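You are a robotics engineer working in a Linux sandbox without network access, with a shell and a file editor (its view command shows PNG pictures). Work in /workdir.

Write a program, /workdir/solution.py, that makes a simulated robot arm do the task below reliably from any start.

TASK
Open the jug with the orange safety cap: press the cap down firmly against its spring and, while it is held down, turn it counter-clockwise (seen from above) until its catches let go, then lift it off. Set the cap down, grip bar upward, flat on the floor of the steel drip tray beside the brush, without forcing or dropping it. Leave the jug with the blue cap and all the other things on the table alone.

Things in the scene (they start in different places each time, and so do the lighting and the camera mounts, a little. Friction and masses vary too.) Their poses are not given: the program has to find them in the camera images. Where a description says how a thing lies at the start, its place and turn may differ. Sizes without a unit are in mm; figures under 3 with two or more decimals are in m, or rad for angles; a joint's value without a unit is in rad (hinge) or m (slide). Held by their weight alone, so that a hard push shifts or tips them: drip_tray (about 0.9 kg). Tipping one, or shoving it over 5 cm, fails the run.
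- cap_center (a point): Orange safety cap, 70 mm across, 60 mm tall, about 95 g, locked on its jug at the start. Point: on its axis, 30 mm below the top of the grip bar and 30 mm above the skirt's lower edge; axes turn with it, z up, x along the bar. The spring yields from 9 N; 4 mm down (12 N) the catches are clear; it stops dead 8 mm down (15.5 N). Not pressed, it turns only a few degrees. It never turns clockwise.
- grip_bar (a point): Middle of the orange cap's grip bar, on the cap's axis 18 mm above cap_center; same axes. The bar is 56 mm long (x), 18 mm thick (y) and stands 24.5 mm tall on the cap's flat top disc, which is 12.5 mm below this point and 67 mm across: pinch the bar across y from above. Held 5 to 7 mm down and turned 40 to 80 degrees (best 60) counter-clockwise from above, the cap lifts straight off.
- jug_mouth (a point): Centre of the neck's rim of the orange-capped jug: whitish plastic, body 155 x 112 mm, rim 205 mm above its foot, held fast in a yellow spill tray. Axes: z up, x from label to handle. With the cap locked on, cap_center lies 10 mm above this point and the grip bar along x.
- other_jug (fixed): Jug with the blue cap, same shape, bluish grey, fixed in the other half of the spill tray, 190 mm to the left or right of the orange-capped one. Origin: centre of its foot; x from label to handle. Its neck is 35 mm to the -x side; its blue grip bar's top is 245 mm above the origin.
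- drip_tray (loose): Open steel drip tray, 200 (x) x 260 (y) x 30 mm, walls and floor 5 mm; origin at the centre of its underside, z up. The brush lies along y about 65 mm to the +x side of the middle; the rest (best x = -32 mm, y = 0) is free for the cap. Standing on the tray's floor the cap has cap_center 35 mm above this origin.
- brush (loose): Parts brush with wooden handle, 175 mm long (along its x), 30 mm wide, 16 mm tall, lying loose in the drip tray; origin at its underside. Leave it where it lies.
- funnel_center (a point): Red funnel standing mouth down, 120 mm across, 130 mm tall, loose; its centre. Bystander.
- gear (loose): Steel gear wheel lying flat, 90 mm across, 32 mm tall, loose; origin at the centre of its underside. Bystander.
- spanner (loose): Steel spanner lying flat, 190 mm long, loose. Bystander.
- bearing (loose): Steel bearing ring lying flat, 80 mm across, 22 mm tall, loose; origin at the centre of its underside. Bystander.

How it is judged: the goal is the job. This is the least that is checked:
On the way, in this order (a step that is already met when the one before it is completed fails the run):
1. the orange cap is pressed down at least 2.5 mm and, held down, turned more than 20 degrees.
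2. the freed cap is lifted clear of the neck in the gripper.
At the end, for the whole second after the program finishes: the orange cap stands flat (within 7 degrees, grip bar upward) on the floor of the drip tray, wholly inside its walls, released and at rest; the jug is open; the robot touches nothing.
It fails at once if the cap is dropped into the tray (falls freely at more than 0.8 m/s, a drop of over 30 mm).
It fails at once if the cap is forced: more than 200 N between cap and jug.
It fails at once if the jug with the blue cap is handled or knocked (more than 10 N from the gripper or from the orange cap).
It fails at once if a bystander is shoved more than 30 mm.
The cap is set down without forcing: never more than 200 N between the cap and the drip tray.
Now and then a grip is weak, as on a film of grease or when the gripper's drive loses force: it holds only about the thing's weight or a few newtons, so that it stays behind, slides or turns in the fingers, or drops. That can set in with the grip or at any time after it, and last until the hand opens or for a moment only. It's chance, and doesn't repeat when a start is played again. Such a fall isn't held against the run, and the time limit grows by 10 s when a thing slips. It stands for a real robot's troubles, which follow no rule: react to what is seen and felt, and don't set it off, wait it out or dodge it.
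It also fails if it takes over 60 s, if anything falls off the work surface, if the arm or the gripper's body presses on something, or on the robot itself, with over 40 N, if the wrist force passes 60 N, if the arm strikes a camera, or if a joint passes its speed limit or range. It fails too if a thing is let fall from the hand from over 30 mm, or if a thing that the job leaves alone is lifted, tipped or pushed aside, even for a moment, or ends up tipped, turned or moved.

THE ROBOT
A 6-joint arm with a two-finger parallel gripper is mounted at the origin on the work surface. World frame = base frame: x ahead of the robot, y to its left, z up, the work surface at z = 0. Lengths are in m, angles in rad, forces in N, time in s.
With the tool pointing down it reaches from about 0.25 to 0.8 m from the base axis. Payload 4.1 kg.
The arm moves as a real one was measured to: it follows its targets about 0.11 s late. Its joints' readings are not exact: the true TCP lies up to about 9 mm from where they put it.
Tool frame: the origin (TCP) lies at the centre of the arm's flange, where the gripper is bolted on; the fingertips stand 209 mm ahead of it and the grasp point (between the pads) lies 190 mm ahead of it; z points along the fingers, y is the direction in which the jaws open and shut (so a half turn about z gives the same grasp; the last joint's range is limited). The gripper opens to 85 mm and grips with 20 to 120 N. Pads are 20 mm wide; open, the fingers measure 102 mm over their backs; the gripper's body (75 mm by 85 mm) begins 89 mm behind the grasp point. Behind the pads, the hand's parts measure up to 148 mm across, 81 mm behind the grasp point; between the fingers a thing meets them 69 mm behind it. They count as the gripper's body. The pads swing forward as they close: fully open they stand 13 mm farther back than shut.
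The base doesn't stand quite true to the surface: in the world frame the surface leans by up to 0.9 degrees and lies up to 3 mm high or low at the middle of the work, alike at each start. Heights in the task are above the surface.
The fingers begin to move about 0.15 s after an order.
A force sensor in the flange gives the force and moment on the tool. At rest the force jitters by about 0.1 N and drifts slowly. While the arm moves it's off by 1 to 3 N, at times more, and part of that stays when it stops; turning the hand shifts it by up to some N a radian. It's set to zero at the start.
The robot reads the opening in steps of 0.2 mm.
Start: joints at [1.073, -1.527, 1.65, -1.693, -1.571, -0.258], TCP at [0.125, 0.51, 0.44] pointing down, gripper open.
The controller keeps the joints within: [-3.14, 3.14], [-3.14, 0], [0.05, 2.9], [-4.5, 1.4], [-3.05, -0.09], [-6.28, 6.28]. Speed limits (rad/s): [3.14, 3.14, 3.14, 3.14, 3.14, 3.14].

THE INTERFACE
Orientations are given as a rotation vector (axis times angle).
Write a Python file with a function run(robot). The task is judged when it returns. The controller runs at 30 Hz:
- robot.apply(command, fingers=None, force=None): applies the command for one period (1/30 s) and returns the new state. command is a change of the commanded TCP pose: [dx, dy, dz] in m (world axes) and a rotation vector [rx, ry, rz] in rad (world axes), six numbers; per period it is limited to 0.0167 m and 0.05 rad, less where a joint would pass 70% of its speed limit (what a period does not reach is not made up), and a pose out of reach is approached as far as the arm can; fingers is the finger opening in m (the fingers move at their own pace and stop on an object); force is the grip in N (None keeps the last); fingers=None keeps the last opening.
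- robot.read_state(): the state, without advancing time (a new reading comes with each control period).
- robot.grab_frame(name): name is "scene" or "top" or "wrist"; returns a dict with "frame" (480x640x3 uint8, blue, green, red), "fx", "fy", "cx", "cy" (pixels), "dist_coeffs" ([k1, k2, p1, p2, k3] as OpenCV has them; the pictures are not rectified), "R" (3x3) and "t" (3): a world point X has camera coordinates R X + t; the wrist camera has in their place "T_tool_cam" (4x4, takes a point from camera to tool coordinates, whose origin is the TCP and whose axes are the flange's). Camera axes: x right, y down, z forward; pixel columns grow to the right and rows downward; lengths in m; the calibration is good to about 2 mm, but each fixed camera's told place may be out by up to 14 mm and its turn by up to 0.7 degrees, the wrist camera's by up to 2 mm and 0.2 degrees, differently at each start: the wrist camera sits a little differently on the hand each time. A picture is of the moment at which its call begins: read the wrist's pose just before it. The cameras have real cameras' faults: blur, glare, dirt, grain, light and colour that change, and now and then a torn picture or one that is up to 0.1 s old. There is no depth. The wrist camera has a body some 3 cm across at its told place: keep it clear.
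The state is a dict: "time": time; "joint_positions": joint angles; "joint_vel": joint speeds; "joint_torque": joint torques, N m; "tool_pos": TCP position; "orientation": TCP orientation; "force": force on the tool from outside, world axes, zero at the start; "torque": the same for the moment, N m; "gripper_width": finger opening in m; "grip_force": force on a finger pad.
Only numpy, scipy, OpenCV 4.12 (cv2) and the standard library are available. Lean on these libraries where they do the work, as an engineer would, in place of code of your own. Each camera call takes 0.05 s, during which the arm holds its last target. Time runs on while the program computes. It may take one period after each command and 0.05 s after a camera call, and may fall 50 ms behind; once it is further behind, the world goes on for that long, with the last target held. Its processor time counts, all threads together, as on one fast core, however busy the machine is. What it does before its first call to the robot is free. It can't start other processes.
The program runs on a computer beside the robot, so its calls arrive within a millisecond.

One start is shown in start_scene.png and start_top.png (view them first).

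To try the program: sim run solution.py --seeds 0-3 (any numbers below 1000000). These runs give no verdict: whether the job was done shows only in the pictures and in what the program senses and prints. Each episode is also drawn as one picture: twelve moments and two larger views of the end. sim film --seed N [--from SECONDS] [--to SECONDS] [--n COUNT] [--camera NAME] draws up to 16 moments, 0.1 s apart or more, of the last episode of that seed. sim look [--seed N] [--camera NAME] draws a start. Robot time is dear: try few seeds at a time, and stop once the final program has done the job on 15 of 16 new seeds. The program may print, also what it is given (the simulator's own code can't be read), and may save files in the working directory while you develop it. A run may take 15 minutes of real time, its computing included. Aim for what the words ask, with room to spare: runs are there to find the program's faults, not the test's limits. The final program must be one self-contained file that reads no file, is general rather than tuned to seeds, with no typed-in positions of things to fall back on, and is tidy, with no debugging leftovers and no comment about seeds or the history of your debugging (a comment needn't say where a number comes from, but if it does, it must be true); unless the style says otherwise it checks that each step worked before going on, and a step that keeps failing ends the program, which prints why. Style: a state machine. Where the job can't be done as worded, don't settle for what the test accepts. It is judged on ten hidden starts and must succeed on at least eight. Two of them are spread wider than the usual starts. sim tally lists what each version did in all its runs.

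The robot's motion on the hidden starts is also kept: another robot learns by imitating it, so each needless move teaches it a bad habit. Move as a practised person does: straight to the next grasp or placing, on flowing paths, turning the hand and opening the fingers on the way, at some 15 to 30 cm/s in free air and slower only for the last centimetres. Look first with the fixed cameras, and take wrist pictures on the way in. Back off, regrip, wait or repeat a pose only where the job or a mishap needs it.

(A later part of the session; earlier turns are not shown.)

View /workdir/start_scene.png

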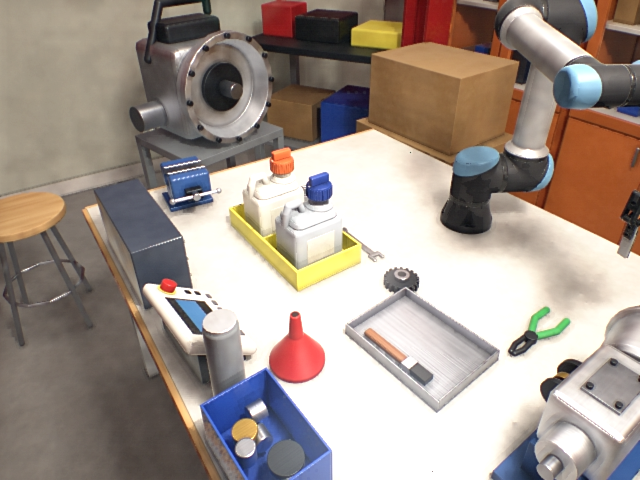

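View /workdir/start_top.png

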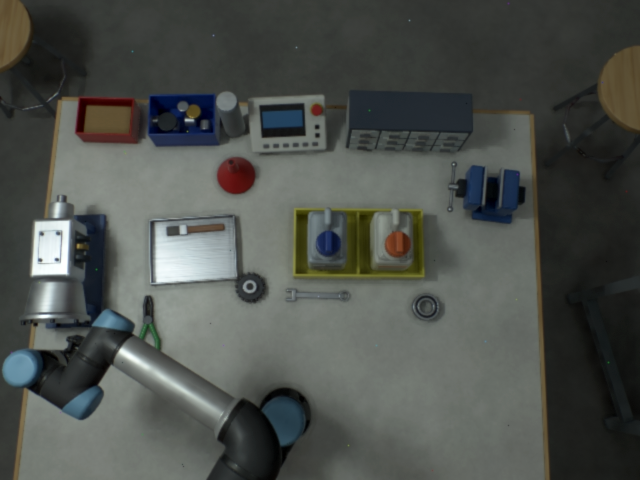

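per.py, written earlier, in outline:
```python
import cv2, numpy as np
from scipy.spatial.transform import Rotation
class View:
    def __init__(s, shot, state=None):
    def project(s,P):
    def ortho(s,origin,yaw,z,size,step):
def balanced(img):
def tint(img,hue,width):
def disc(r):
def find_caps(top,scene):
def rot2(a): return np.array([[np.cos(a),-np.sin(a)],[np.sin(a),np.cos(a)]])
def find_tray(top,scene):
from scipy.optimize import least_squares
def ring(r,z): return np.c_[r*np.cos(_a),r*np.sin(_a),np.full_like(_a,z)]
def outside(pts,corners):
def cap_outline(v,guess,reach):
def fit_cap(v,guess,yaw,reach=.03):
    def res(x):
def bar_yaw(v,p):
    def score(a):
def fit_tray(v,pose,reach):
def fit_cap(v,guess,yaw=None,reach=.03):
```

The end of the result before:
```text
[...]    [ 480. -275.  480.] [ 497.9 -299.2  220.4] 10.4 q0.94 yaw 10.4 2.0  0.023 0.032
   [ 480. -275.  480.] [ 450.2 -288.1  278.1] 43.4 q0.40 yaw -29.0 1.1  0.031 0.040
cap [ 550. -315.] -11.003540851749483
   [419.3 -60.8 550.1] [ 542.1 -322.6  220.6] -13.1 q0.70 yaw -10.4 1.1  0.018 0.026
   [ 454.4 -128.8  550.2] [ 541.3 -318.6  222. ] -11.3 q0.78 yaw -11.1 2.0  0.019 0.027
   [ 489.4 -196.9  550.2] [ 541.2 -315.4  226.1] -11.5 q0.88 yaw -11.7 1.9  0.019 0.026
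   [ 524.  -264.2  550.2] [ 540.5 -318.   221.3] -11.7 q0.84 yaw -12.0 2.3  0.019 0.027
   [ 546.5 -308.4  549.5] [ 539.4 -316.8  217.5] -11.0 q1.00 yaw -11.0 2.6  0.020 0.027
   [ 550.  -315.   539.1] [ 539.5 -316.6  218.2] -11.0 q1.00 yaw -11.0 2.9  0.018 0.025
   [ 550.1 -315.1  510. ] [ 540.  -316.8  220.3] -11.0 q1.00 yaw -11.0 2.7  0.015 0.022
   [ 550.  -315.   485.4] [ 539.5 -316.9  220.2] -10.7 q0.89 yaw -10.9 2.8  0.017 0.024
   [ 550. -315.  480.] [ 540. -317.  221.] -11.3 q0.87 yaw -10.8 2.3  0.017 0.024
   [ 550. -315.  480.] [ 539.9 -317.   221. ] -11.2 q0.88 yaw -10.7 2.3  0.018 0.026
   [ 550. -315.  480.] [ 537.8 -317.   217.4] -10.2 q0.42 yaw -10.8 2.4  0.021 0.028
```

```bash
cd /workdir; cat per.py mot.py > e2.py; cat >> e2.py <<'E'
import pickle,time
def run(robot):
    a=Arm(robot); marks=[]
    try: go(a,marks)
    finally: pickle.dump(dict(log=a.log,pics=a.pics,marks=marks),open('/workdir/data/e2_%d.pkl'%time.time_ns(),'wb'))
def go(a,marks):
    top=a.pic('top'); sc=a.pic('scene')
    p,_=find_caps(top,sc); _,po,pb,_,_=p[0]; tr=find_tray(top,sc)[0]
    d=po-pb; yaw=(np.arctan2(d[1],d[0]))%np.pi-np.pi/2
    a.step()
    def fin(n=0):
        while a.busy(): a.step()
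        for i in range(n): a.step()
    g=a.goal; D=po-g[:2]; T=np.linalg.norm(D)/.27+.6
    a.add([*D,0,yaw-g[3]],T); a.add([0,0,.52-g[2],0],1.2); fin(2)
    x,q,_=fit_cap(a.pic(),np.r_[po,.22]); print(x,q); a.step()
    a.add(np.r_[x[:2],.485,x[3]]-a.goal,.7); fin(3)
    x,q,_=fit_cap(a.pic(),x[:3]); print(x,q); a.step(); a.fingers=.04
    a.add(np.r_[x[:2],x[2]+.0055+.209+.005,x[3]]-a.goal,.9); fin(6); a.pic()
    f0=a.state['force'].copy(); marks.append(('close',a.t))
    a.fingers=0; a.grip=60
    for i in range(20): a.step()
    a.pic(); marks.append(('press',a.t))
    for i in range(80):
        a.base[2]-=.0003; a.step()
        if a.state['force'][2]-f0[2]>20: break
    fin(8); a.add([0,0,.003,0],.3); fin(8); marks.append(('turn',a.t))
    a.add([0,0,0,np.radians(60)],1.6,ramp=.4)
    while a.busy():
        a.step()
        if np.linalg.norm(a.state['force'])>45: print('abort'); return
    fin(6); a.pic(); marks.append(('lift',a.t))
    a.add([0,0,.06,0],1.6,ramp=.8)
    while a.busy():
        a.step()
        if np.linalg.norm(a.state['force'])>35: print('abort'); return
    fin(10); a.pic();a.pic('scene');a.pic('top')
E
sim run e2.py --seeds 0-1
cat > pl.py <<'E'
import pickle,glob,sys,numpy as np
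from scipy.spatial.transform import Rotation
np.set_printoptions(precision=1,suppress=True,linewidth=170)
for f in sorted(glob.glob('data/e2_*'))[-2:]:
    d=pickle.load(open(f,'rb')); print(d['marks']); t0=d['marks'][0][1]
    L=[l for l in d['log'] if l[0]['time']>=t0]; s0=L[0][0]
    for s,p in L[::2]:
        x=Rotation.from_rotvec(s['orientation']).apply([1,0,0])
        print('%.2f cz %.1f'%(s['time'],p[2]*1e3),s['tool_pos']*1e3,'%.1f'%np.degrees(np.arctan2(x[1],x[0])),s['force']-s0['force'],((s['torque']-s0['torque'])*100).round(0),'%.1f %.0f'%(s['gripper_width']*1e3,s['grip_force']))
E
python3 pl.py
```

```text
seed 0: ran (13.1 s, 0.07 s of it while the program computed)
  peaks (forces smoothed over 0.04 s; joint_speed as a share of its limit): {'wrist_N': 28.75, 'joint_speed': 0.28}
  printed:
    [ 0.49067075  0.01537289  0.21508898 -0.20957214] 0.9571428571428572
    [ 0.49055993  0.01512883  0.21646607 -0.2069012 ] 0.9682539682539683
seed 1: ran (13.86 s, 0.06 s of it while the program computed)
  peaks (forces smoothed over 0.04 s; joint_speed as a share of its limit): {'wrist_N': 33.92, 'joint_speed': 0.28}
  printed:
    [ 0.49825421 -0.29892589  0.22082323  0.18464307] 0.8656716417910447
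    [ 0.49617201 -0.29932311  0.2169262   0.18308569] 0.8714285714285714
seed 0 drawn, picture: /workdir/pics/film_20_0.png
seed 1 drawn, picture: /workdir/pics/film_20_1.png
2 run
[('close', 5.2667), ('press', 5.9833), ('turn', 7.9), ('lift', 9.7)]
5.27 cz 436.0 [490.6  15.1 436. ] -11.9 [0. 0. 0.] [0. 0. 0.] 39.9 0
5.38 cz 436.0 [490.6  15.1 436. ] -11.9 [0.1 0.2 0.1] [0. 0. 1.] 39.9 0
5.45 cz 436.0 [490.5  15.1 436. ] -11.9 [-0.2  0.1 -0. ] [-0.  0.  0.] 39.9 0
5.52 cz 436.0 [490.6  15.2 436.2] -11.9 [-0.3  1.3  6.5] [50. -2.  1.] 34.2 4
5.58 cz 436.0 [490.6  15.2 436.5] -11.8 [0.1 1.9 7.4] [58. -9.  0.] 24.1 4
5.65 cz 436.0 [490.6  15.3 436.7] -11.8 [-0.6 -0.1  8.1] [-13.  14.   4.] 14.9 57
5.72 cz 436.0 [490.5  15.2 436.7] -11.8 [-0.1  0.1  7.3] [-5.  8.  1.] 14.4 64
5.78 cz 436.0 [490.5  15.1 436.7] -11.9 [-0.1 -0.1  7.5] [-5.  9.  1.] 14.4 64
5.85 cz 436.0 [490.5  15.1 436.7] -11.9 [-0.1 -0.   7.5] [-4.  8.  0.] 14.4 64
5.92 cz 436.0 [490.5  15.1 436.7] -11.9 [0.1 0.1 7.5] [-4.  8. -0.] 14.4 64
5.98 cz 436.0 [490.5  15.1 436.7] -11.9 [-0.3 -0.   7.5] [-4.  8.  0.] 14.4 64
6.10 cz 435.4 [490.5  15.1 436.7] -11.9 [-0.3  0.4  8. ] [-3. 14.  0.] 14.4 64
6.17 cz 434.8 [490.5  15.1 436.3] -11.9 [-0.6  0.2  8.4] [-3. 19.  1.] 14.4 64
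6.23 cz 434.2 [490.5  15.1 435.8] -11.9 [-0.4 -0.2  8.7] [-5. 19.  2.] 14.4 64
6.30 cz 433.6 [490.5  15.1 435.3] -11.9 [-0.6  0.2  9. ] [-3. 22.  1.] 14.4 64
6.37 cz 433.0 [490.5  15.1 434.7] -11.9 [-0.5  0.3  9.6] [-1. 24.  1.] 14.4 64
6.43 cz 432.4 [490.5  15.1 434.2] -11.9 [-0.8  0.3 10.3] [-3. 28.  1.] 14.4 64
6.50 cz 431.8 [490.5  15.1 433.6] -11.9 [-1.1  0.5 10.9] [-3. 33.  1.] 14.4 64
6.57 cz 431.2 [490.5  15.1 433. ] -11.9 [-1.4  0.1 10.9] [-2. 37.  2.] 14.4 64
6.63 cz 430.6 [490.5  15.1 432.5] -11.9 [-1.4  0.7 11.8] [-1. 40.  1.] 14.4 64
6.70 cz 430.0 [490.5  15.2 431.9] -11.9 [-1.1  0.9 12. ] [ 0. 43.  1.] 14.4 64
6.77 cz 429.4 [490.5  15.1 431.3] -11.9 [-1.7  0.6 12.2] [-0. 49.  2.] 14.4 64
6.83 cz 428.8 [490.5  15.1 430.7] -11.9 [-2.1  0.8 12.6] [-2. 52.  1.] 14.4 64
6.90 cz 428.2 [490.5  15.1 430.2] -11.9 [-2.2  0.7 14. ] [ 1. 56.  1.] 14.4 64
6.97 cz 427.6 [490.5  15.1 429.6] -11.9 [-2.5  0.6 13.8] [ 1. 60.  1.] 14.4 64
7.03 cz 427.0 [490.5  15.1 429.1] -11.9 [-3.3  0.4 18.2] [  9. 103.   1.] 14.4 65
7.10 cz 426.7 [490.4  15.2 428.8] -11.9 [-6.1  1.7 24.4] [ 22. 178.   1.] 14.4 66
7.17 cz 426.7 [490.4  15.2 428.7] -11.8 [-6.9  1.8 26.9] [ 28. 205.  -1.] 14.4 66
7.23 cz 426.7 [490.3  15.2 428.7] -11.8 [-6.8  1.9 27. ] [ 27. 209.  -1.] 14.4 66
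7.30 cz 426.7 [490.3  15.2 428.7] -11.8 [-6.8  1.8 26.9] [ 29. 211.  -1.] 14.4 66
7.37 cz 426.7 [490.3  15.2 428.7] -11.9 [-7.   1.9 26.8] [ 28. 211.  -2.] 14.4 66
7.43 cz 427.3 [490.3  15.2 428.7] -11.8 [-6.4  1.5 25.8] [ 25. 197.  -0.] 14.4 66
7.50 cz 428.5 [490.3  15.2 428.9] -11.9 [-4.   1.1 19.2] [ 11. 131.   0.] 14.4 65
7.57 cz 429.5 [490.4  15.2 429.3] -11.9 [-1.5  0.9 13. ] [-1. 54.  2.] 14.4 64
7.63 cz 429.7 [490.5  15.2 430.1] -11.9 [-1.7  1.  12.3] [ 1. 61.  1.] 14.4 64
7.70 cz 429.7 [490.5  15.2 430.5] -11.9 [-1.5  1.  11.9] [ 2. 59.  1.] 14.4 64
7.77 cz 429.7 [490.5  15.2 430.7] -11.9 [-1.1  1.  11.6] [-0. 51.  1.] 14.4 64
7.83 cz 429.7 [490.5  15.2 430.7] -11.9 [-1.1  1.  11.8] [-1. 45.  1.] 14.4 64
7.90 cz 429.7 [490.5  15.2 430.7] -11.9 [-1.   1.1 11.5] [-1. 44.  1.] 14.4 64
7.97 cz 429.7 [490.5  15.1 430.7] -11.9 [-1.   1.  11.6] [-1. 45.  0.] 14.4 64
8.03 cz 429.7 [490.5  15.1 430.7] -11.8 [-1.   0.8 11.7] [-3. 44. -1.] 14.4 64
8.10 cz 429.7 [490.5  15.1 430.7] -11.4 [-0.7  1.3 12.2] [-6. 45. -8.] 14.4 64
8.17 cz 429.7 [490.5  15.1 430.7] -10.5 [-1.5  0.1 12.2] [-21.  41. -20.] 14.4 64
8.23 cz 429.7 [490.5  15.1 430.8] -8.8 [-1.3 -0.6 12.9] [-42.  34. -19.] 14.4 64
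8.30 cz 429.7 [490.5  15.  430.8] -6.4 [-0.4 -0.4 12.3] [-54.  22. -18.] 14.4 64
8.37 cz 429.7 [490.5  15.  430.8] -3.4 [-0.4 -0.9 11.8] [-64.  14. -18.] 14.4 64
8.43 cz 429.7 [490.5  15.  430.8] -0.2 [-0.5 -0.4 12.3] [-65.   9. -18.] 14.4 64
8.50 cz 429.7 [490.6  15.  430.8] 3.1 [ 0.4  1.3 12.1] [-62.   2. -18.] 14.4 64
8.57 cz 429.7 [490.6  15.  430.8] 6.4 [ 0.2  1.  11.9] [-63.   2. -16.] 14.4 64
8.63 cz 429.7 [490.6  15.  430.8] 9.7 [-0.6  0.9 11.6] [-68.  11. -16.] 14.4 64
8.70 cz 429.7 [490.6  15.  430.8] 13.0 [-0.7  1.7 12.5] [-73.  10. -16.] 14.4 64
8.77 cz 429.7 [490.6  15.  430.8] 16.4 [ 0.1  2.3 11.7] [-66.   6. -15.] 14.4 64
8.83 cz 429.7 [490.6  15.  430.8] 19.7 [-0.9  3.  12. ] [-62.   6. -14.] 14.4 64
8.90 cz 429.7 [490.6  14.9 430.8] 23.0 [-1.5  2.6 11.7] [-72.  17. -13.] 14.4 64
8.97 cz 429.7 [490.5  15.  430.8] 26.4 [-2.2  2.5 12.6] [-81.  25. -17.] 14.4 64
9.03 cz 429.7 [490.5  14.9 430.8] 29.7 [-2.7  1.5 12.8] [-135.   49.  -20.] 14.4 63
9.10 cz 429.7 [490.5  14.8 430.8] 33.0 [-3.6  0.3 11.8] [-212.   59.  -18.] 14.4 62
9.17 cz 429.7 [490.5  14.6 430.8] 36.4 [-2.3 -0.9 11.7] [-261.   22.  -17.] 14.4 62
9.23 cz 429.7 [490.6  14.5 430.9] 39.6 [-3.6 -1.7 11.8] [-305.   36.  -21.] 14.4 62
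9.30 cz 429.7 [490.6  14.4 430.9] 42.6 [-2.9 -2.4 11.7] [-328.   21.  -22.] 14.4 62
9.37 cz 429.7 [490.6  14.4 431. ] 45.0 [-2.2 -2.2 11.4] [-343.    3.  -21.] 14.4 62
9.43 cz 429.7 [490.6  14.4 431. ] 46.6 [-3.  -2.7 11.9] [-352.   -8.  -19.] 14.4 62
9.50 cz 429.7 [490.6  14.3 431. ] 47.5 [-2.3 -2.5 11.4] [-351.  -17.  -17.] 14.4 62
9.57 cz 429.7 [490.6  14.3 431. ] 47.9 [-2.2 -2.8 11.7] [-353.  -22.  -15.] 14.4 62
9.63 cz 429.7 [490.6  14.3 431. ] 48.0 [-2.3 -2.7 11.7] [-354.  -20.  -17.] 14.4 62
9.70 cz 429.7 [490.6  14.3 431. ] 48.1 [-2.4 -3.1 11.8] [-355.  -24.  -14.] 14.4 62
9.82 cz 429.8 [490.6  14.3 431. ] 48.1 [-2.2 -3.  11.5] [-354.  -25.  -15.] 14.4 62
9.88 cz 430.2 [490.7  14.3 431.1] 48.1 [-1.8 -3.4 10.1] [-358.  -40.  -15.] 14.4 62
9.95 cz 431.1 [490.7  14.3 431.3] 48.1 [-1.1 -3.6  8.4] [-362.  -63.  -11.] 14.4 61
10.02 cz 432.5 [490.7  14.3 431.8] 48.1 [-1.  -3.4  6.6] [-355.  -91.   -4.] 14.4 61
10.08 cz 434.5 [490.7  14.3 432.9] 48.1 [ 0.3 -2.2  5.6] [-350. -106.   -4.] 14.4 61
10.15 cz 437.2 [490.7  14.3 434.5] 48.1 [ 1.3 -2.2  4.6] [-349. -123.   -1.] 14.4 61
10.22 cz 440.5 [490.7  14.3 436.8] 48.1 [ 0.8 -3.1  2.1] [-354. -134.    2.] 14.4 61
10.28 cz 444.4 [490.8  14.3 439.2] 48.1 [ 4.3 -3.7 -8.9] [-373. -224.   12.] 14.4 60
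10.35 cz 448.7 [490.9  14.3 442.5] 48.1 [ 3.6 -3.7 -8.6] [-364. -217.   12.] 14.4 60
10.42 cz 453.5 [490.9  14.3 446.5] 48.1 [ 3.5 -2.7 -7.9] [-354. -211.   11.] 14.4 60
10.48 cz 458.4 [490.9  14.3 451. ] 48.1 [ 1.8 -2.1 -7.1] [-341. -146.   13.] 14.4 60
10.55 cz 463.4 [490.8  14.4 455.7] 48.1 [-3.4 11.9 -1.9] [100.  16.   7.] 14.4 61
10.62 cz 468.3 [490.6  15.  460.7] 48.1 [-3.   8.5 -2.3] [26.  8.  8.] 14.4 61
10.68 cz 472.8 [490.6  15.1 465.6] 48.1 [-2.5  8.7 -2. ] [24.  6.  7.] 14.4 61
10.75 cz 477.0 [490.6  15.1 470.3] 48.1 [-3.6  8.4 -2.2] [24.  8.  8.] 14.4 61
10.82 cz 480.6 [490.6  15.1 474.7] 48.1 [-3.3  8.1 -2.1] [24.  7.  8.] 14.4 61
10.88 cz 483.6 [490.6  15.1 478.5] 48.1 [-3.1  8.9 -1.9] [25.  7.  7.] 14.4 61
10.95 cz 485.9 [490.6  15.1 481.8] 48.1 [-2.6  8.6 -2.9] [24.  6.  7.] 14.4 61
11.02 cz 487.6 [490.6  15.1 484.5] 48.1 [-2.8  8.4 -2.6] [23.  6.  8.] 14.4 61
11.08 cz 488.7 [490.6  15.1 486.5] 48.1 [-3.3  8.3 -3.1] [24.  8.  8.] 14.4 61
11.15 cz 489.3 [490.6  15.1 487.9] 48.1 [-3.6  8.5 -2.9] [24.  8.  8.] 14.4 61
11.22 cz 489.6 [490.6  15.1 488.9] 48.1 [-3.8  8.8 -3.4] [23.  8.  9.] 14.4 61
11.28 cz 489.7 [490.6  15.1 489.3] 48.1 [-3.6  8.4 -3. ] [23.  8.  8.] 14.4 61
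11.35 cz 489.7 [490.6  15.1 489.5] 48.1 [-3.8  8.6 -3. ] [24.  9. 10.] 14.4 61
11.42 cz 489.7 [490.6  15.1 489.6] 48.1 [-3.8  8.3 -3. ] [23.  9.  9.] 14.4 61
11.48 cz 489.7 [490.6  15.1 489.6] 48.1 [-3.7  8.7 -3.2] [23.  9.  9.] 14.4 61
11.55 cz 489.7 [490.6  15.1 489.6] 48.1 [-3.5  8.8 -3. ] [23.  8.  8.] 14.4 61
11.62 cz 489.7 [490.6  15.1 489.6] 48.1 [-3.8  8.6 -3.2] [23.  9.  9.] 14.4 61
[('close', 6.1583), ('press', 6.875), ('turn', 8.6583), ('lift', 10.4583)]
6.16 cz 436.4 [ 496.1 -299.2  437.3] 10.5 [0. 0. 0.] [0. 0. 0.] 40.1 4
6.28 cz 436.4 [ 496.1 -299.2  437.3] 10.5 [-0.3  0.1  0.3] [ 0. -0.  1.] 40.1 4
6.34 cz 436.4 [ 496.1 -299.2  437.3] 10.5 [-0.4  0.3  0.1] [ 0. -0.  0.] 40.1 4
6.41 cz 436.4 [ 496.1 -299.4  437.4] 10.5 [ 0.8 -4.1  0.7] [-133.  -39.   -1.] 34.2 5
6.47 cz 436.4 [ 496.1 -299.5  437.5] 10.5 [ 1.8 -4.9  0.8] [-165.  -46.    0.] 24.1 5
6.54 cz 436.4 [ 496.1 -299.3  437.5] 10.5 [ 0.7 -3.2  0.9] [-109.  -28.    4.] 14.9 56
6.61 cz 436.4 [ 496.1 -299.4  437.5] 10.5 [ 1.3 -2.7  1.3] [-97. -21.   0.] 14.4 63
6.67 cz 436.4 [ 496.1 -299.4  437.5] 10.5 [ 1.4 -2.9  1.2] [-98. -23.  -0.] 14.4 63
6.74 cz 436.4 [ 496.1 -299.4  437.6] 10.5 [ 1.3 -2.8  1.4] [-98. -23.   0.] 14.4 63
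6.81 cz 436.4 [ 496.1 -299.4  437.5] 10.5 [ 1.4 -2.6  1.3] [-98. -22.   1.] 14.4 63
6.88 cz 436.4 [ 496.1 -299.4  437.5] 10.5 [ 1.2 -2.6  1.4] [-99. -23.   1.] 14.4 63
6.99 cz 435.8 [ 496.1 -299.4  437.5] 10.5 [ 1.3 -2.6  1.5] [-95. -20.   0.] 14.4 63
7.06 cz 435.2 [ 496.1 -299.4  437.2] 10.5 [ 1.3 -3.   1.6] [-94. -19.  -1.] 14.4 63
7.12 cz 434.6 [ 496.1 -299.4  436.7] 10.5 [ 0.8 -3.1  2.5] [-94. -17.  -1.] 14.4 63
7.19 cz 434.0 [ 496.1 -299.4  436.1] 10.5 [ 0.4 -3.1  2.6] [-92. -15.  -1.] 14.4 63
7.26 cz 433.4 [ 496.1 -299.4  435.6] 10.5 [ 0.4 -3.1  2.9] [-90. -13.  -1.] 14.4 63
7.33 cz 432.8 [ 496.1 -299.4  435. ] 10.5 [ 0.3 -3.1  3.7] [-88. -10.  -1.] 14.4 63
7.39 cz 432.2 [ 496.1 -299.4  434.4] 10.5 [ 0.2 -3.4  4.1] [-87.  -8.  -1.] 14.4 63
7.46 cz 431.6 [ 496.1 -299.4  433.9] 10.5 [-0.  -3.   4.6] [-83.  -4.  -1.] 14.4 63
7.53 cz 431.0 [ 496.1 -299.4  433.3] 10.5 [-0.4 -2.6  4.9] [-80.  -2.  -1.] 14.4 63
7.59 cz 430.4 [ 496.1 -299.4  432.8] 10.5 [-0.  -2.6  5.3] [-79.   2.   0.] 14.4 63
7.66 cz 429.8 [ 496.1 -299.4  432.2] 10.5 [-0.1 -2.8  5.9] [-76.   4.  -1.] 14.4 63
7.72 cz 429.2 [ 496.  -299.4  431.9] 10.5 [-1.2 -1.1 12.8] [-28.  60.  -0.] 14.4 64
7.79 cz 428.6 [ 496.  -299.3  431.7] 10.5 [-2.8 -0.1 18. ] [  6. 104.  -1.] 14.4 65
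7.86 cz 428.3 [ 495.9 -299.2  431.5] 10.5 [-4.   1.1 22.8] [ 43. 148.  -2.] 14.4 66
7.92 cz 428.3 [ 495.9 -299.2  431.4] 10.5 [-4.9  1.4 24.4] [ 55. 165.  -2.] 14.4 66
7.99 cz 428.3 [ 495.8 -299.1  431.4] 10.5 [-4.4  1.5 24.9] [ 56. 166.  -3.] 14.4 66
8.06 cz 428.3 [ 495.8 -299.1  431.4] 10.5 [-4.9  1.6 25. ] [ 56. 167.  -1.] 14.4 66
8.12 cz 428.4 [ 495.8 -299.1  431.4] 10.5 [-4.4  1.4 24.8] [ 57. 167.  -3.] 14.4 66
8.19 cz 428.9 [ 495.8 -299.1  431.4] 10.5 [-4.5  1.5 23.7] [ 50. 156.  -2.] 14.4 66
8.26 cz 430.2 [ 495.8 -299.1  431.5] 10.5 [-3.3 -0.  17.8] [ 13. 116.  -2.] 14.4 65
8.32 cz 431.1 [ 495.9 -299.2  431.9] 10.5 [-0.6 -2.   8.7] [-54.  35.  -1.] 14.4 64
8.39 cz 431.3 [ 496.  -299.3  432.3] 10.5 [ 0.1 -2.8  5.6] [-74.   8.  -1.] 14.4 63
8.46 cz 431.3 [ 496.  -299.4  432.6] 10.5 [-0.3 -2.5  5.2] [-71.  11.  -0.] 14.4 63
8.53 cz 431.3 [ 496.  -299.4  432.7] 10.5 [-0.  -2.5  5. ] [-75.   6.  -0.] 14.4 63
8.59 cz 431.3 [ 496.1 -299.4  432.8] 10.5 [ 0.2 -2.7  5.2] [-80.   1.  -0.] 14.4 63
8.66 cz 431.3 [ 496.1 -299.4  432.8] 10.5 [-0.  -2.8  5.1] [-79.   1.  -0.] 14.4 63
8.72 cz 431.3 [ 496.1 -299.4  432.8] 10.5 [ 0.2 -2.6  5.1] [-79.   1.  -0.] 14.4 63
8.79 cz 431.3 [ 496.1 -299.4  432.8] 10.6 [ 0.1 -2.3  5.2] [-81.   1.  -2.] 14.4 63
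8.86 cz 431.3 [ 496.1 -299.4  432.8] 10.9 [-0.1 -3.   5.5] [-86.  -0. -10.] 14.4 63
8.93 cz 431.3 [ 496.  -299.4  432.8] 11.9 [-0.  -3.   4.8] [-87.   0. -18.] 14.4 63
8.99 cz 431.3 [ 496.  -299.4  432.8] 13.5 [ 0.6 -3.   4.5] [-100.    2.  -22.] 14.4 63
9.06 cz 431.3 [ 496.  -299.5  432.8] 16.0 [ 1.4 -3.8  4.9] [-109.    0.  -20.] 14.4 63
9.12 cz 431.3 [ 496.  -299.5  432.8] 18.9 [ 0.3 -4.2  5.4] [-118.    9.  -20.] 14.4 63
9.19 cz 431.3 [ 496.  -299.5  432.8] 22.1 [ 1.4 -4.4  5.6] [-128.    5.  -18.] 14.4 63
9.26 cz 431.3 [ 496.  -299.5  432.8] 25.4 [ 1.4 -4.2  4.9] [-130.    5.  -18.] 14.4 63
9.32 cz 431.3 [ 496.  -299.5  432.8] 28.7 [ 1.6 -4.6  5.2] [-134.    6.  -20.] 14.4 63
9.39 cz 431.3 [ 496.  -299.5  432.8] 32.1 [ 1.9 -4.9  4.2] [-132.    7.  -18.] 14.4 63
9.46 cz 431.3 [ 496.  -299.5  432.8] 35.4 [ 2.7 -4.7  4.3] [-133.    7.  -18.] 14.4 63
9.53 cz 431.3 [ 496.  -299.5  432.8] 38.7 [ 2.5 -4.3  4.6] [-123.    5.  -13.] 14.4 63
9.59 cz 431.3 [ 496.  -299.5  432.8] 42.1 [ 3.2 -4.3  5.1] [-130.   11.  -17.] 14.4 62
9.66 cz 431.3 [ 496.  -299.5  432.8] 45.4 [ 4.  -5.8  4.9] [-150.    1.  -20.] 14.4 62
9.72 cz 431.3 [ 496.  -299.6  432.9] 48.7 [ 4.6 -6.8  4.9] [-186.   -8.  -21.] 14.4 62
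9.79 cz 431.3 [ 496.  -299.7  432.9] 52.0 [ 4.4 -9.   4.8] [-254.   -9.  -24.] 14.4 62
9.86 cz 431.3 [ 496.  -299.8  433. ] 55.4 [  5.6 -10.7   4. ] [-324.  -20.  -29.] 14.4 62
9.93 cz 431.3 [ 495.9 -300.   433.1] 58.7 [  6.9 -12.6   3.9] [-397.  -64.  -32.] 14.4 62
9.99 cz 431.3 [ 496.  -300.1  433.2] 61.9 [  9.7 -13.1   3.3] [-424. -150.  -19.] 14.4 62
10.06 cz 431.3 [ 496.1 -300.1  433.3] 64.9 [ 11.5 -13.6   4.3] [-458. -176.  -29.] 14.4 62
10.12 cz 431.3 [ 496.1 -300.1  433.4] 67.3 [ 12.4 -14.2   4.8] [-468. -209.  -30.] 14.4 62
10.19 cz 431.3 [ 496.1 -300.2  433.4] 68.9 [ 13.7 -13.8   4.3] [-473. -227.  -27.] 14.4 62
10.26 cz 431.3 [ 496.2 -300.2  433.4] 69.9 [ 13.6 -14.5   3.9] [-478. -236.  -31.] 14.4 62
10.32 cz 431.3 [ 496.2 -300.2  433.5] 70.2 [ 13.6 -14.4   4.2] [-473. -240.  -21.] 14.4 62
10.39 cz 431.3 [ 496.2 -300.1  433.5] 70.4 [ 13.6 -14.3   3.9] [-473. -244.  -21.] 14.4 62
10.46 cz 431.3 [ 496.2 -300.1  433.5] 70.4 [ 13.7 -14.1   4.1] [-473. -242.  -22.] 14.4 62
10.57 cz 431.5 [ 496.2 -300.1  433.5] 70.4 [ 13.7 -14.3   4. ] [-475. -245.  -22.] 14.4 62
10.64 cz 431.9 [ 496.2 -300.1  433.5] 70.4 [ 14.3 -14.8   2.5] [-485. -256.  -22.] 14.4 62
10.71 cz 432.8 [ 496.2 -300.2  433.7] 70.4 [ 15.2 -15.2  -0.5] [-498. -278.  -20.] 14.4 61
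10.78 cz 434.2 [ 496.2 -300.2  434.1] 70.4 [ 15.9 -15.9  -2.5] [-511. -310.  -12.] 14.4 61
10.84 cz 436.2 [ 496.3 -300.2  435.1] 70.4 [ 16.5 -15.5  -3.6] [-511. -322.  -10.] 14.4 61
10.91 cz 438.8 [ 496.3 -300.2  436.7] 70.4 [ 17.  -15.1  -5.4] [-497. -340.   -2.] 14.4 61
10.97 cz 442.1 [ 496.3 -300.2  438.9] 70.4 [ 17.4 -15.2  -6.5] [-501. -354.    1.] 14.4 61
11.04 cz 446.0 [ 496.4 -300.1  441.5] 70.4 [ 20.  -16.4 -19.4] [-542. -447.    1.] 14.4 59
11.11 cz 450.4 [ 496.5 -300.2  444.4] 70.5 [ 20.8 -15.9 -19.2] [-523. -474.    4.] 14.4 59
11.18 cz 455.1 [ 496.6 -300.2  448.4] 70.5 [ 20.4 -15.5 -17.7] [-502. -463.    4.] 14.4 59
11.24 cz 460.1 [ 496.6 -300.2  452.8] 70.5 [ 19.4 -14.9 -18.3] [-493. -438.    5.] 14.4 59
11.31 cz 465.1 [ 496.5 -300.1  457.6] 70.5 [ 17.2 -12.5 -16.2] [-422. -358.    3.] 14.4 60
11.38 cz 469.9 [ 496.2 -299.5  462.3] 70.5 [  7.8  -0.6 -10.8] [-30. -21.   2.] 14.4 60
11.44 cz 474.5 [ 496.2 -299.4  467.2] 70.5 [  7.2  -2.1 -11. ] [-37. -27.   1.] 14.4 60
11.51 cz 478.6 [ 496.2 -299.4  471.9] 70.5 [  7.9  -1.6 -11.1] [-37. -28.   1.] 14.4 60
11.57 cz 482.2 [ 496.2 -299.3  476.3] 70.5 [  7.5  -1.4 -11. ] [-37. -28.   1.] 14.4 60
11.64 cz 485.2 [ 496.2 -299.3  480.2] 70.5 [  7.4  -1.7 -10.5] [-38. -28.   2.] 14.4 60
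11.71 cz 487.6 [ 496.2 -299.3  483.5] 70.5 [  7.3  -1.8 -11. ] [-38. -28.   2.] 14.4 60
11.78 cz 489.3 [ 496.2 -299.3  486.1] 70.5 [  7.1  -1.2 -11.1] [-38. -27.   2.] 14.4 60
11.84 cz 490.4 [ 496.2 -299.3  488.2] 70.5 [  7.1  -2.4 -10. ] [-38. -28.   1.] 14.4 60
11.91 cz 491.0 [ 496.2 -299.3  489.6] 70.5 [  7.5  -1.3 -10.6] [-38. -28.   1.] 14.4 60
11.97 cz 491.3 [ 496.2 -299.3  490.5] 70.5 [  7.5  -1.8 -10.5] [-37. -28.   1.] 14.4 60
12.04 cz 491.3 [ 496.2 -299.3  491. ] 70.5 [  7.9  -1.9 -10.6] [-38. -29.   2.] 14.4 60
12.11 cz 491.3 [ 496.2 -299.3  491.2] 70.5 [  7.4  -2.  -10.6] [-37. -29.   1.] 14.4 60
12.18 cz 491.3 [ 496.2 -299.3  491.2] 70.5 [  7.4  -1.8 -10.7] [-37. -28.   1.] 14.4 60
12.24 cz 491.3 [ 496.2 -299.3  491.2] 70.5 [  7.6  -1.8 -10.4] [-38. -28.   1.] 14.4 60
12.31 cz 491.3 [ 496.2 -299.3  491.2] 70.5 [  7.6  -1.6 -10.6] [-37. -28.   0.] 14.4 60
12.38 cz 491.3 [ 496.2 -299.3  491.2] 70.5 [  7.6  -1.8 -10.7] [-38. -29.   1.] 14.4 60
```

View /workdir/pics/film_20_0.png

```bash
cd /workdir; cat > m4.py <<'E'
import pickle,glob,cv2,numpy as np
from per import *
rows=[]
for f in sorted(glob.glob('data/e2_*'))[-2:]:
    d=pickle.load(open(f,'rb')); w=[p for p in d['pics'] if p[0]=='wrist']; r=[]
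    for p in w[-4:]:
        c=p[1]['frame'][180:380,240:440].astype(float); c=np.clip(c*240/np.percentile(c,99),0,255).astype(np.uint8)
        r.append(cv2.resize(c,(480,480),interpolation=cv2.INTER_CUBIC)); print(p[2]['time'],p[2]['force'],p[2]['torque'])
    rows.append(np.hstack(r))
cv2.imwrite('m.png',np.vstack(rows))
np.set_printoptions(precision=2,suppress=True,linewidth=150)
for s,p in d['log']:
    if 4.9<s['time']<6.2: print(round(s['time'],2),p*1e3,s['tool_pos']*1e3,s['force'],s['torque'],s['gripper_width'],s['grip_force'])
E
python3 m4.py
```

View /workdir/m.png

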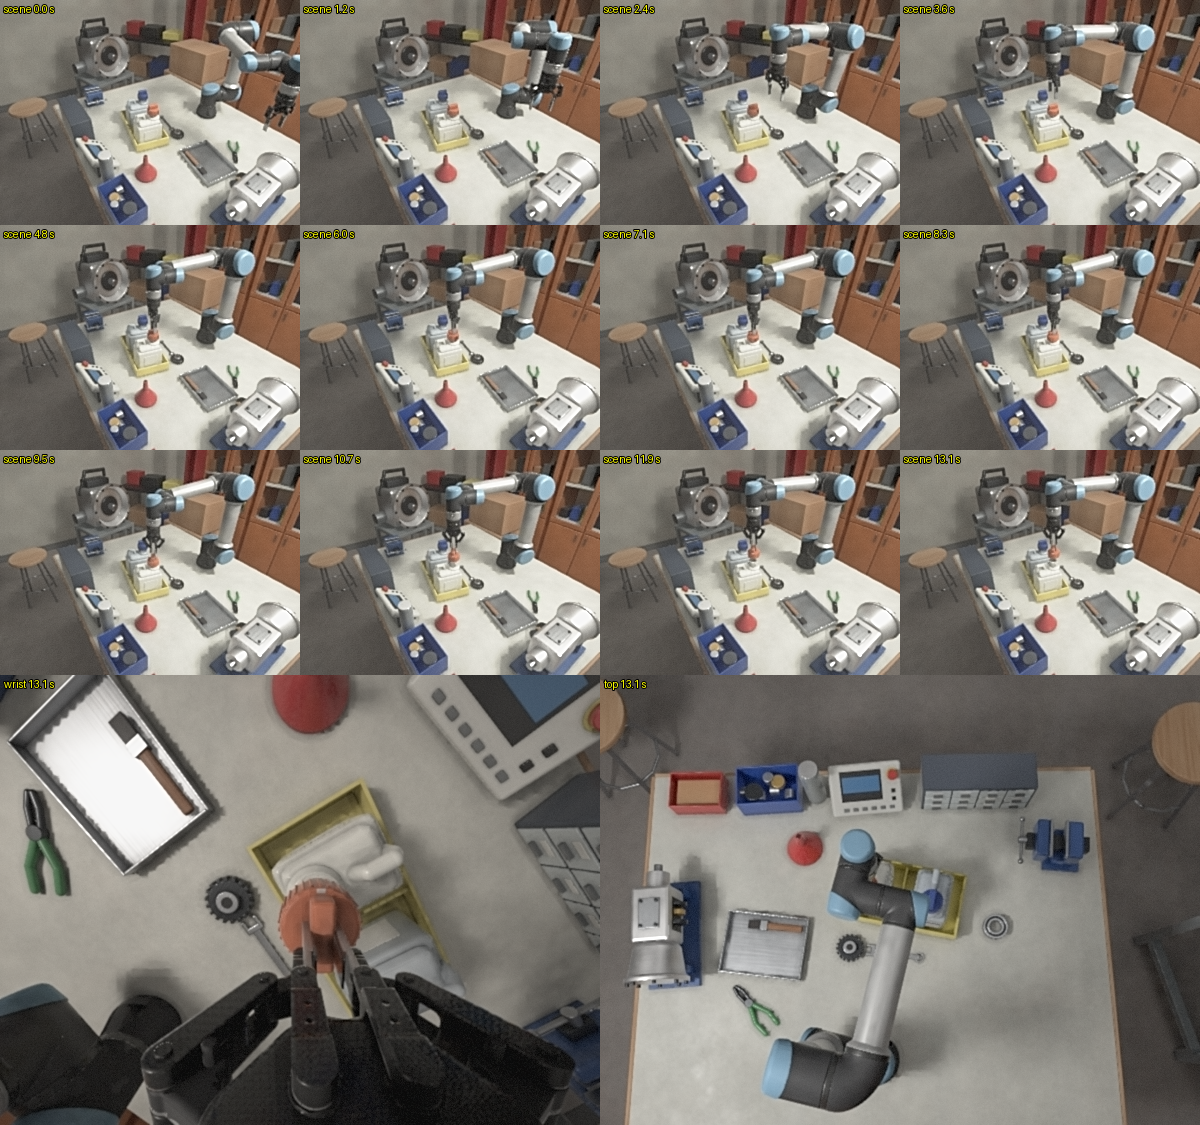

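```text
5.2667 [  6.76985922 -10.35865316   1.02082531] [-0.31880323 -0.2258806  -0.10186068]
5.9833 [  6.43530727 -10.36963362   8.56922466] [-0.35972273 -0.14829132 -0.10012037]
9.7 [  4.38128682 -13.43443536  12.85875675] [-3.86627201 -0.46626201 -0.24666275]
11.65 [ 3.03890355 -1.52597429 -1.93642642] [-0.08033629 -0.13909295 -0.01394657]
6.1583 [-7.54621885  1.21141751  9.1219795 ] [ 0.33439615  0.24953423 -0.01444087]
6.875 [-6.35005701 -1.40670659 10.52045557] [-0.65682953  0.01852301 -0.00719332]
10.4583 [  6.11581671 -12.8887385   13.22240853] [-4.39442838 -2.17459814 -0.23139392]
12.4083 [-0.13473148 -0.53454262 -1.36515022] [-0.0350183  -0.02479599 -0.00012398]
4.91 [ 498.25 -298.93  485.    184.64] [ 498.07 -298.72  485.2 ] [-6.5  -0.44  0.25] [-0.04 -0.02 -0.01] 0.085432 0.0
4.94 [ 498.25 -298.93  485.    184.64] [ 498.16 -298.85  485.07] [-6.02 -0.3   0.35] [-0.04 -0.01 -0.01] 0.085432 0.0
5.03 [ 498.25 -298.93  485.    184.64] [ 498.24 -298.92  484.98] [-6.45 -0.47  0.38] [-0.02 -0.   -0.02] 0.085432 0.0
5.06 [ 498.25 -298.93  484.98  184.64] [ 498.25 -298.93  484.98] [-6.34 -0.36  0.67] [-0.02 -0.01 -0.01] 0.085432 0.0
5.09 [ 498.25 -298.93  484.87  184.64] [ 498.25 -298.93  484.99] [-6.53 -0.49  0.55] [-0.02 -0.   -0.02] 0.085432 0.0
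5.12 [ 498.24 -298.93  484.57  184.63] [ 498.25 -298.93  484.97] [-6.31 -0.42  0.68] [-0.03 -0.01 -0.01] 0.085432 0.0
5.16 [ 498.21 -298.93  484.    184.61] [ 498.25 -298.93  484.89] [-6.35 -0.43  0.63] [-0.02 -0.   -0.02] 0.085432 0.0
5.19 [ 498.17 -298.94  483.1   184.58] [ 498.23 -298.92  484.71] [-6.46 -0.36  0.95] [-0.04 -0.01 -0.01] 0.084016 0.0
5.22 [ 498.12 -298.95  481.82  184.54] [ 498.22 -298.94  484.34] [-6.17  0.12  0.64] [-0.03 -0.01 -0.01] 0.07953199999999999 0.0
5.26 [ 498.05 -298.97  480.12  184.49] [ 498.2  -298.93  483.69] [-6.44  0.4   0.39] [-0.03 -0.01 -0.01] 0.074576 0.0
5.29 [ 497.95 -298.98  478.02  184.42] [ 498.14 -298.94  482.67] [-6.71 -0.31  0.51] [-0.02 -0.01 -0.02] 0.069384 0.0
5.33 [ 497.85 -299.    475.5   184.34] [ 498.1  -298.94  481.39] [-6.64  0.09  1.06] [-0.03 -0.01  0.  ] 0.064428 0.0
5.36 [ 497.72 -299.03  472.63  184.25] [ 498.02 -298.97  479.72] [-6.29 -0.67  0.61] [-0.02 -0.01 -0.02] 0.059472 0.0
5.39 [ 497.59 -299.05  469.46  184.14] [ 497.93 -298.99  477.65] [-6.42 -0.39  0.39] [-0.03 -0.01 -0.02] 0.054515999999999995 0.0
5.42 [ 497.44 -299.08  466.05  184.04] [ 497.83 -299.02  475.18] [-6.51 -0.52  0.12] [-0.03 -0.   -0.02] 0.04956 0.0
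5.46 [ 497.29 -299.11  462.51  183.92] [ 497.72 -299.04  472.36] [-6.23 -0.2   0.48] [-0.03  0.   -0.01] 0.044604 0.0
5.49 [ 497.14 -299.14  458.92  183.81] [ 497.59 -299.06  469.29] [-6.06 -0.04  0.21] [-0.03  0.    0.  ] 0.040591999999999996 0.0
5.53 [ 496.98 -299.17  455.37  183.69] [ 497.46 -299.1   465.99] [-5.81 -0.09  0.9 ] [-0.03  0.   -0.01] 0.040119999999999996 0.0
5.56 [ 496.84 -299.2   451.97  183.58] [ 497.32 -299.13  462.56] [-5.72 -0.26  0.68] [-0.02  0.   -0.  ] 0.040119999999999996 0.0
5.59 [ 496.7  -299.22  448.8   183.48] [ 497.17 -299.16  459.07] [-6.75  0.41  0.04] [-0.02 -0.01 -0.  ] 0.039883999999999996 0.0
5.62 [ 496.58 -299.25  445.92  183.39] [ 497.02 -299.2   455.63] [-6.98 -0.04  0.27] [-0.03  0.   -0.02] 0.039883999999999996 0.0
5.66 [ 496.47 -299.27  443.41  183.31] [ 496.88 -299.22  452.32] [-6.3   0.11  0.15] [-0.03  0.   -0.01] 0.039883999999999996 0.0
5.69 [ 496.38 -299.28  441.3   183.24] [ 496.74 -299.24  449.24] [-6.41 -0.34 -0.17] [-0.02  0.   -0.01] 0.039883999999999996 0.0
5.72 [ 496.31 -299.3   439.61  183.19] [ 496.62 -299.27  446.43] [-6.37  0.02  0.01] [-0.03 -0.01 -0.01] 0.039883999999999996 0.0
5.76 [ 496.25 -299.31  438.32  183.15] [ 496.51 -299.28  443.97] [-6.24 -0.22 -0.15] [-0.03 -0.01 -0.02] 0.039883999999999996 0.0
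5.79 [ 496.21 -299.31  437.42  183.12] [ 496.42 -299.3   441.87] [-6.39 -0.33 -0.33] [-0.03 -0.01 -0.02] 0.039883999999999996 0.0
5.83 [ 496.19 -299.32  436.85  183.1 ] [ 496.34 -299.31  440.16] [-6.36 -0.44 -0.33] [-0.03  0.   -0.01] 0.039883999999999996 0.0
5.86 [ 496.18 -299.32  436.55  183.09] [ 496.29 -299.32  438.85] [-6.05 -1.35  1.79] [-0.36 -0.14 -0.02] 0.040119999999999996 1.3068186566710693
5.89 [ 496.17 -299.32  436.44  183.09] [ 496.26 -299.35  438.2 ] [-7.47  1.2   8.12] [ 0.27  0.2  -0.01] 0.040119999999999996 4.129207279183902
5.92 [ 496.17 -299.32  436.43  183.09] [ 496.21 -299.32  437.84] [-7.7   1.53  8.43] [ 0.28  0.2  -0.  ] 0.040119999999999996 4.263402895303443
5.96 [ 496.17 -299.32  436.43  183.09] [ 496.18 -299.27  437.57] [-7.63  1.3   8.82] [ 0.28  0.19 -0.  ] 0.040119999999999996 4.348666439764202
5.99 [ 496.17 -299.32  436.43  183.09] [ 496.16 -299.26  437.4 ] [-8.31  1.18  9.03] [ 0.3   0.2  -0.02] 0.040119999999999996 4.394619366503321
6.03 [ 496.17 -299.32  436.43  183.09] [ 496.14 -299.25  437.33] [-7.89  1.13  8.83] [ 0.32  0.22 -0.02] 0.040119999999999996 4.417057642713189
6.06 [ 496.17 -299.32  436.43  183.09] [ 496.13 -299.23  437.3 ] [-7.73  1.11  9.03] [ 0.32  0.23 -0.01] 0.040119999999999996 4.427248716820031
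6.09 [ 496.17 -299.32  436.43  183.09] [ 496.12 -299.22  437.28] [-7.73  1.37  9.1 ] [ 0.33  0.24 -0.01] 0.040119999999999996 4.431793927797116
6.12 [ 496.17 -299.32  436.43  183.09] [ 496.13 -299.21  437.28] [-7.63  1.3   9.14] [ 0.33  0.25 -0.01] 0.040119999999999996 4.4339760969160125
6.16 [ 496.17 -299.32  436.43  183.09] [ 496.12 -299.22  437.26] [-7.55  1.21  9.12] [ 0.33  0.25 -0.01] 0.040119999999999996 4.43472228711471
```

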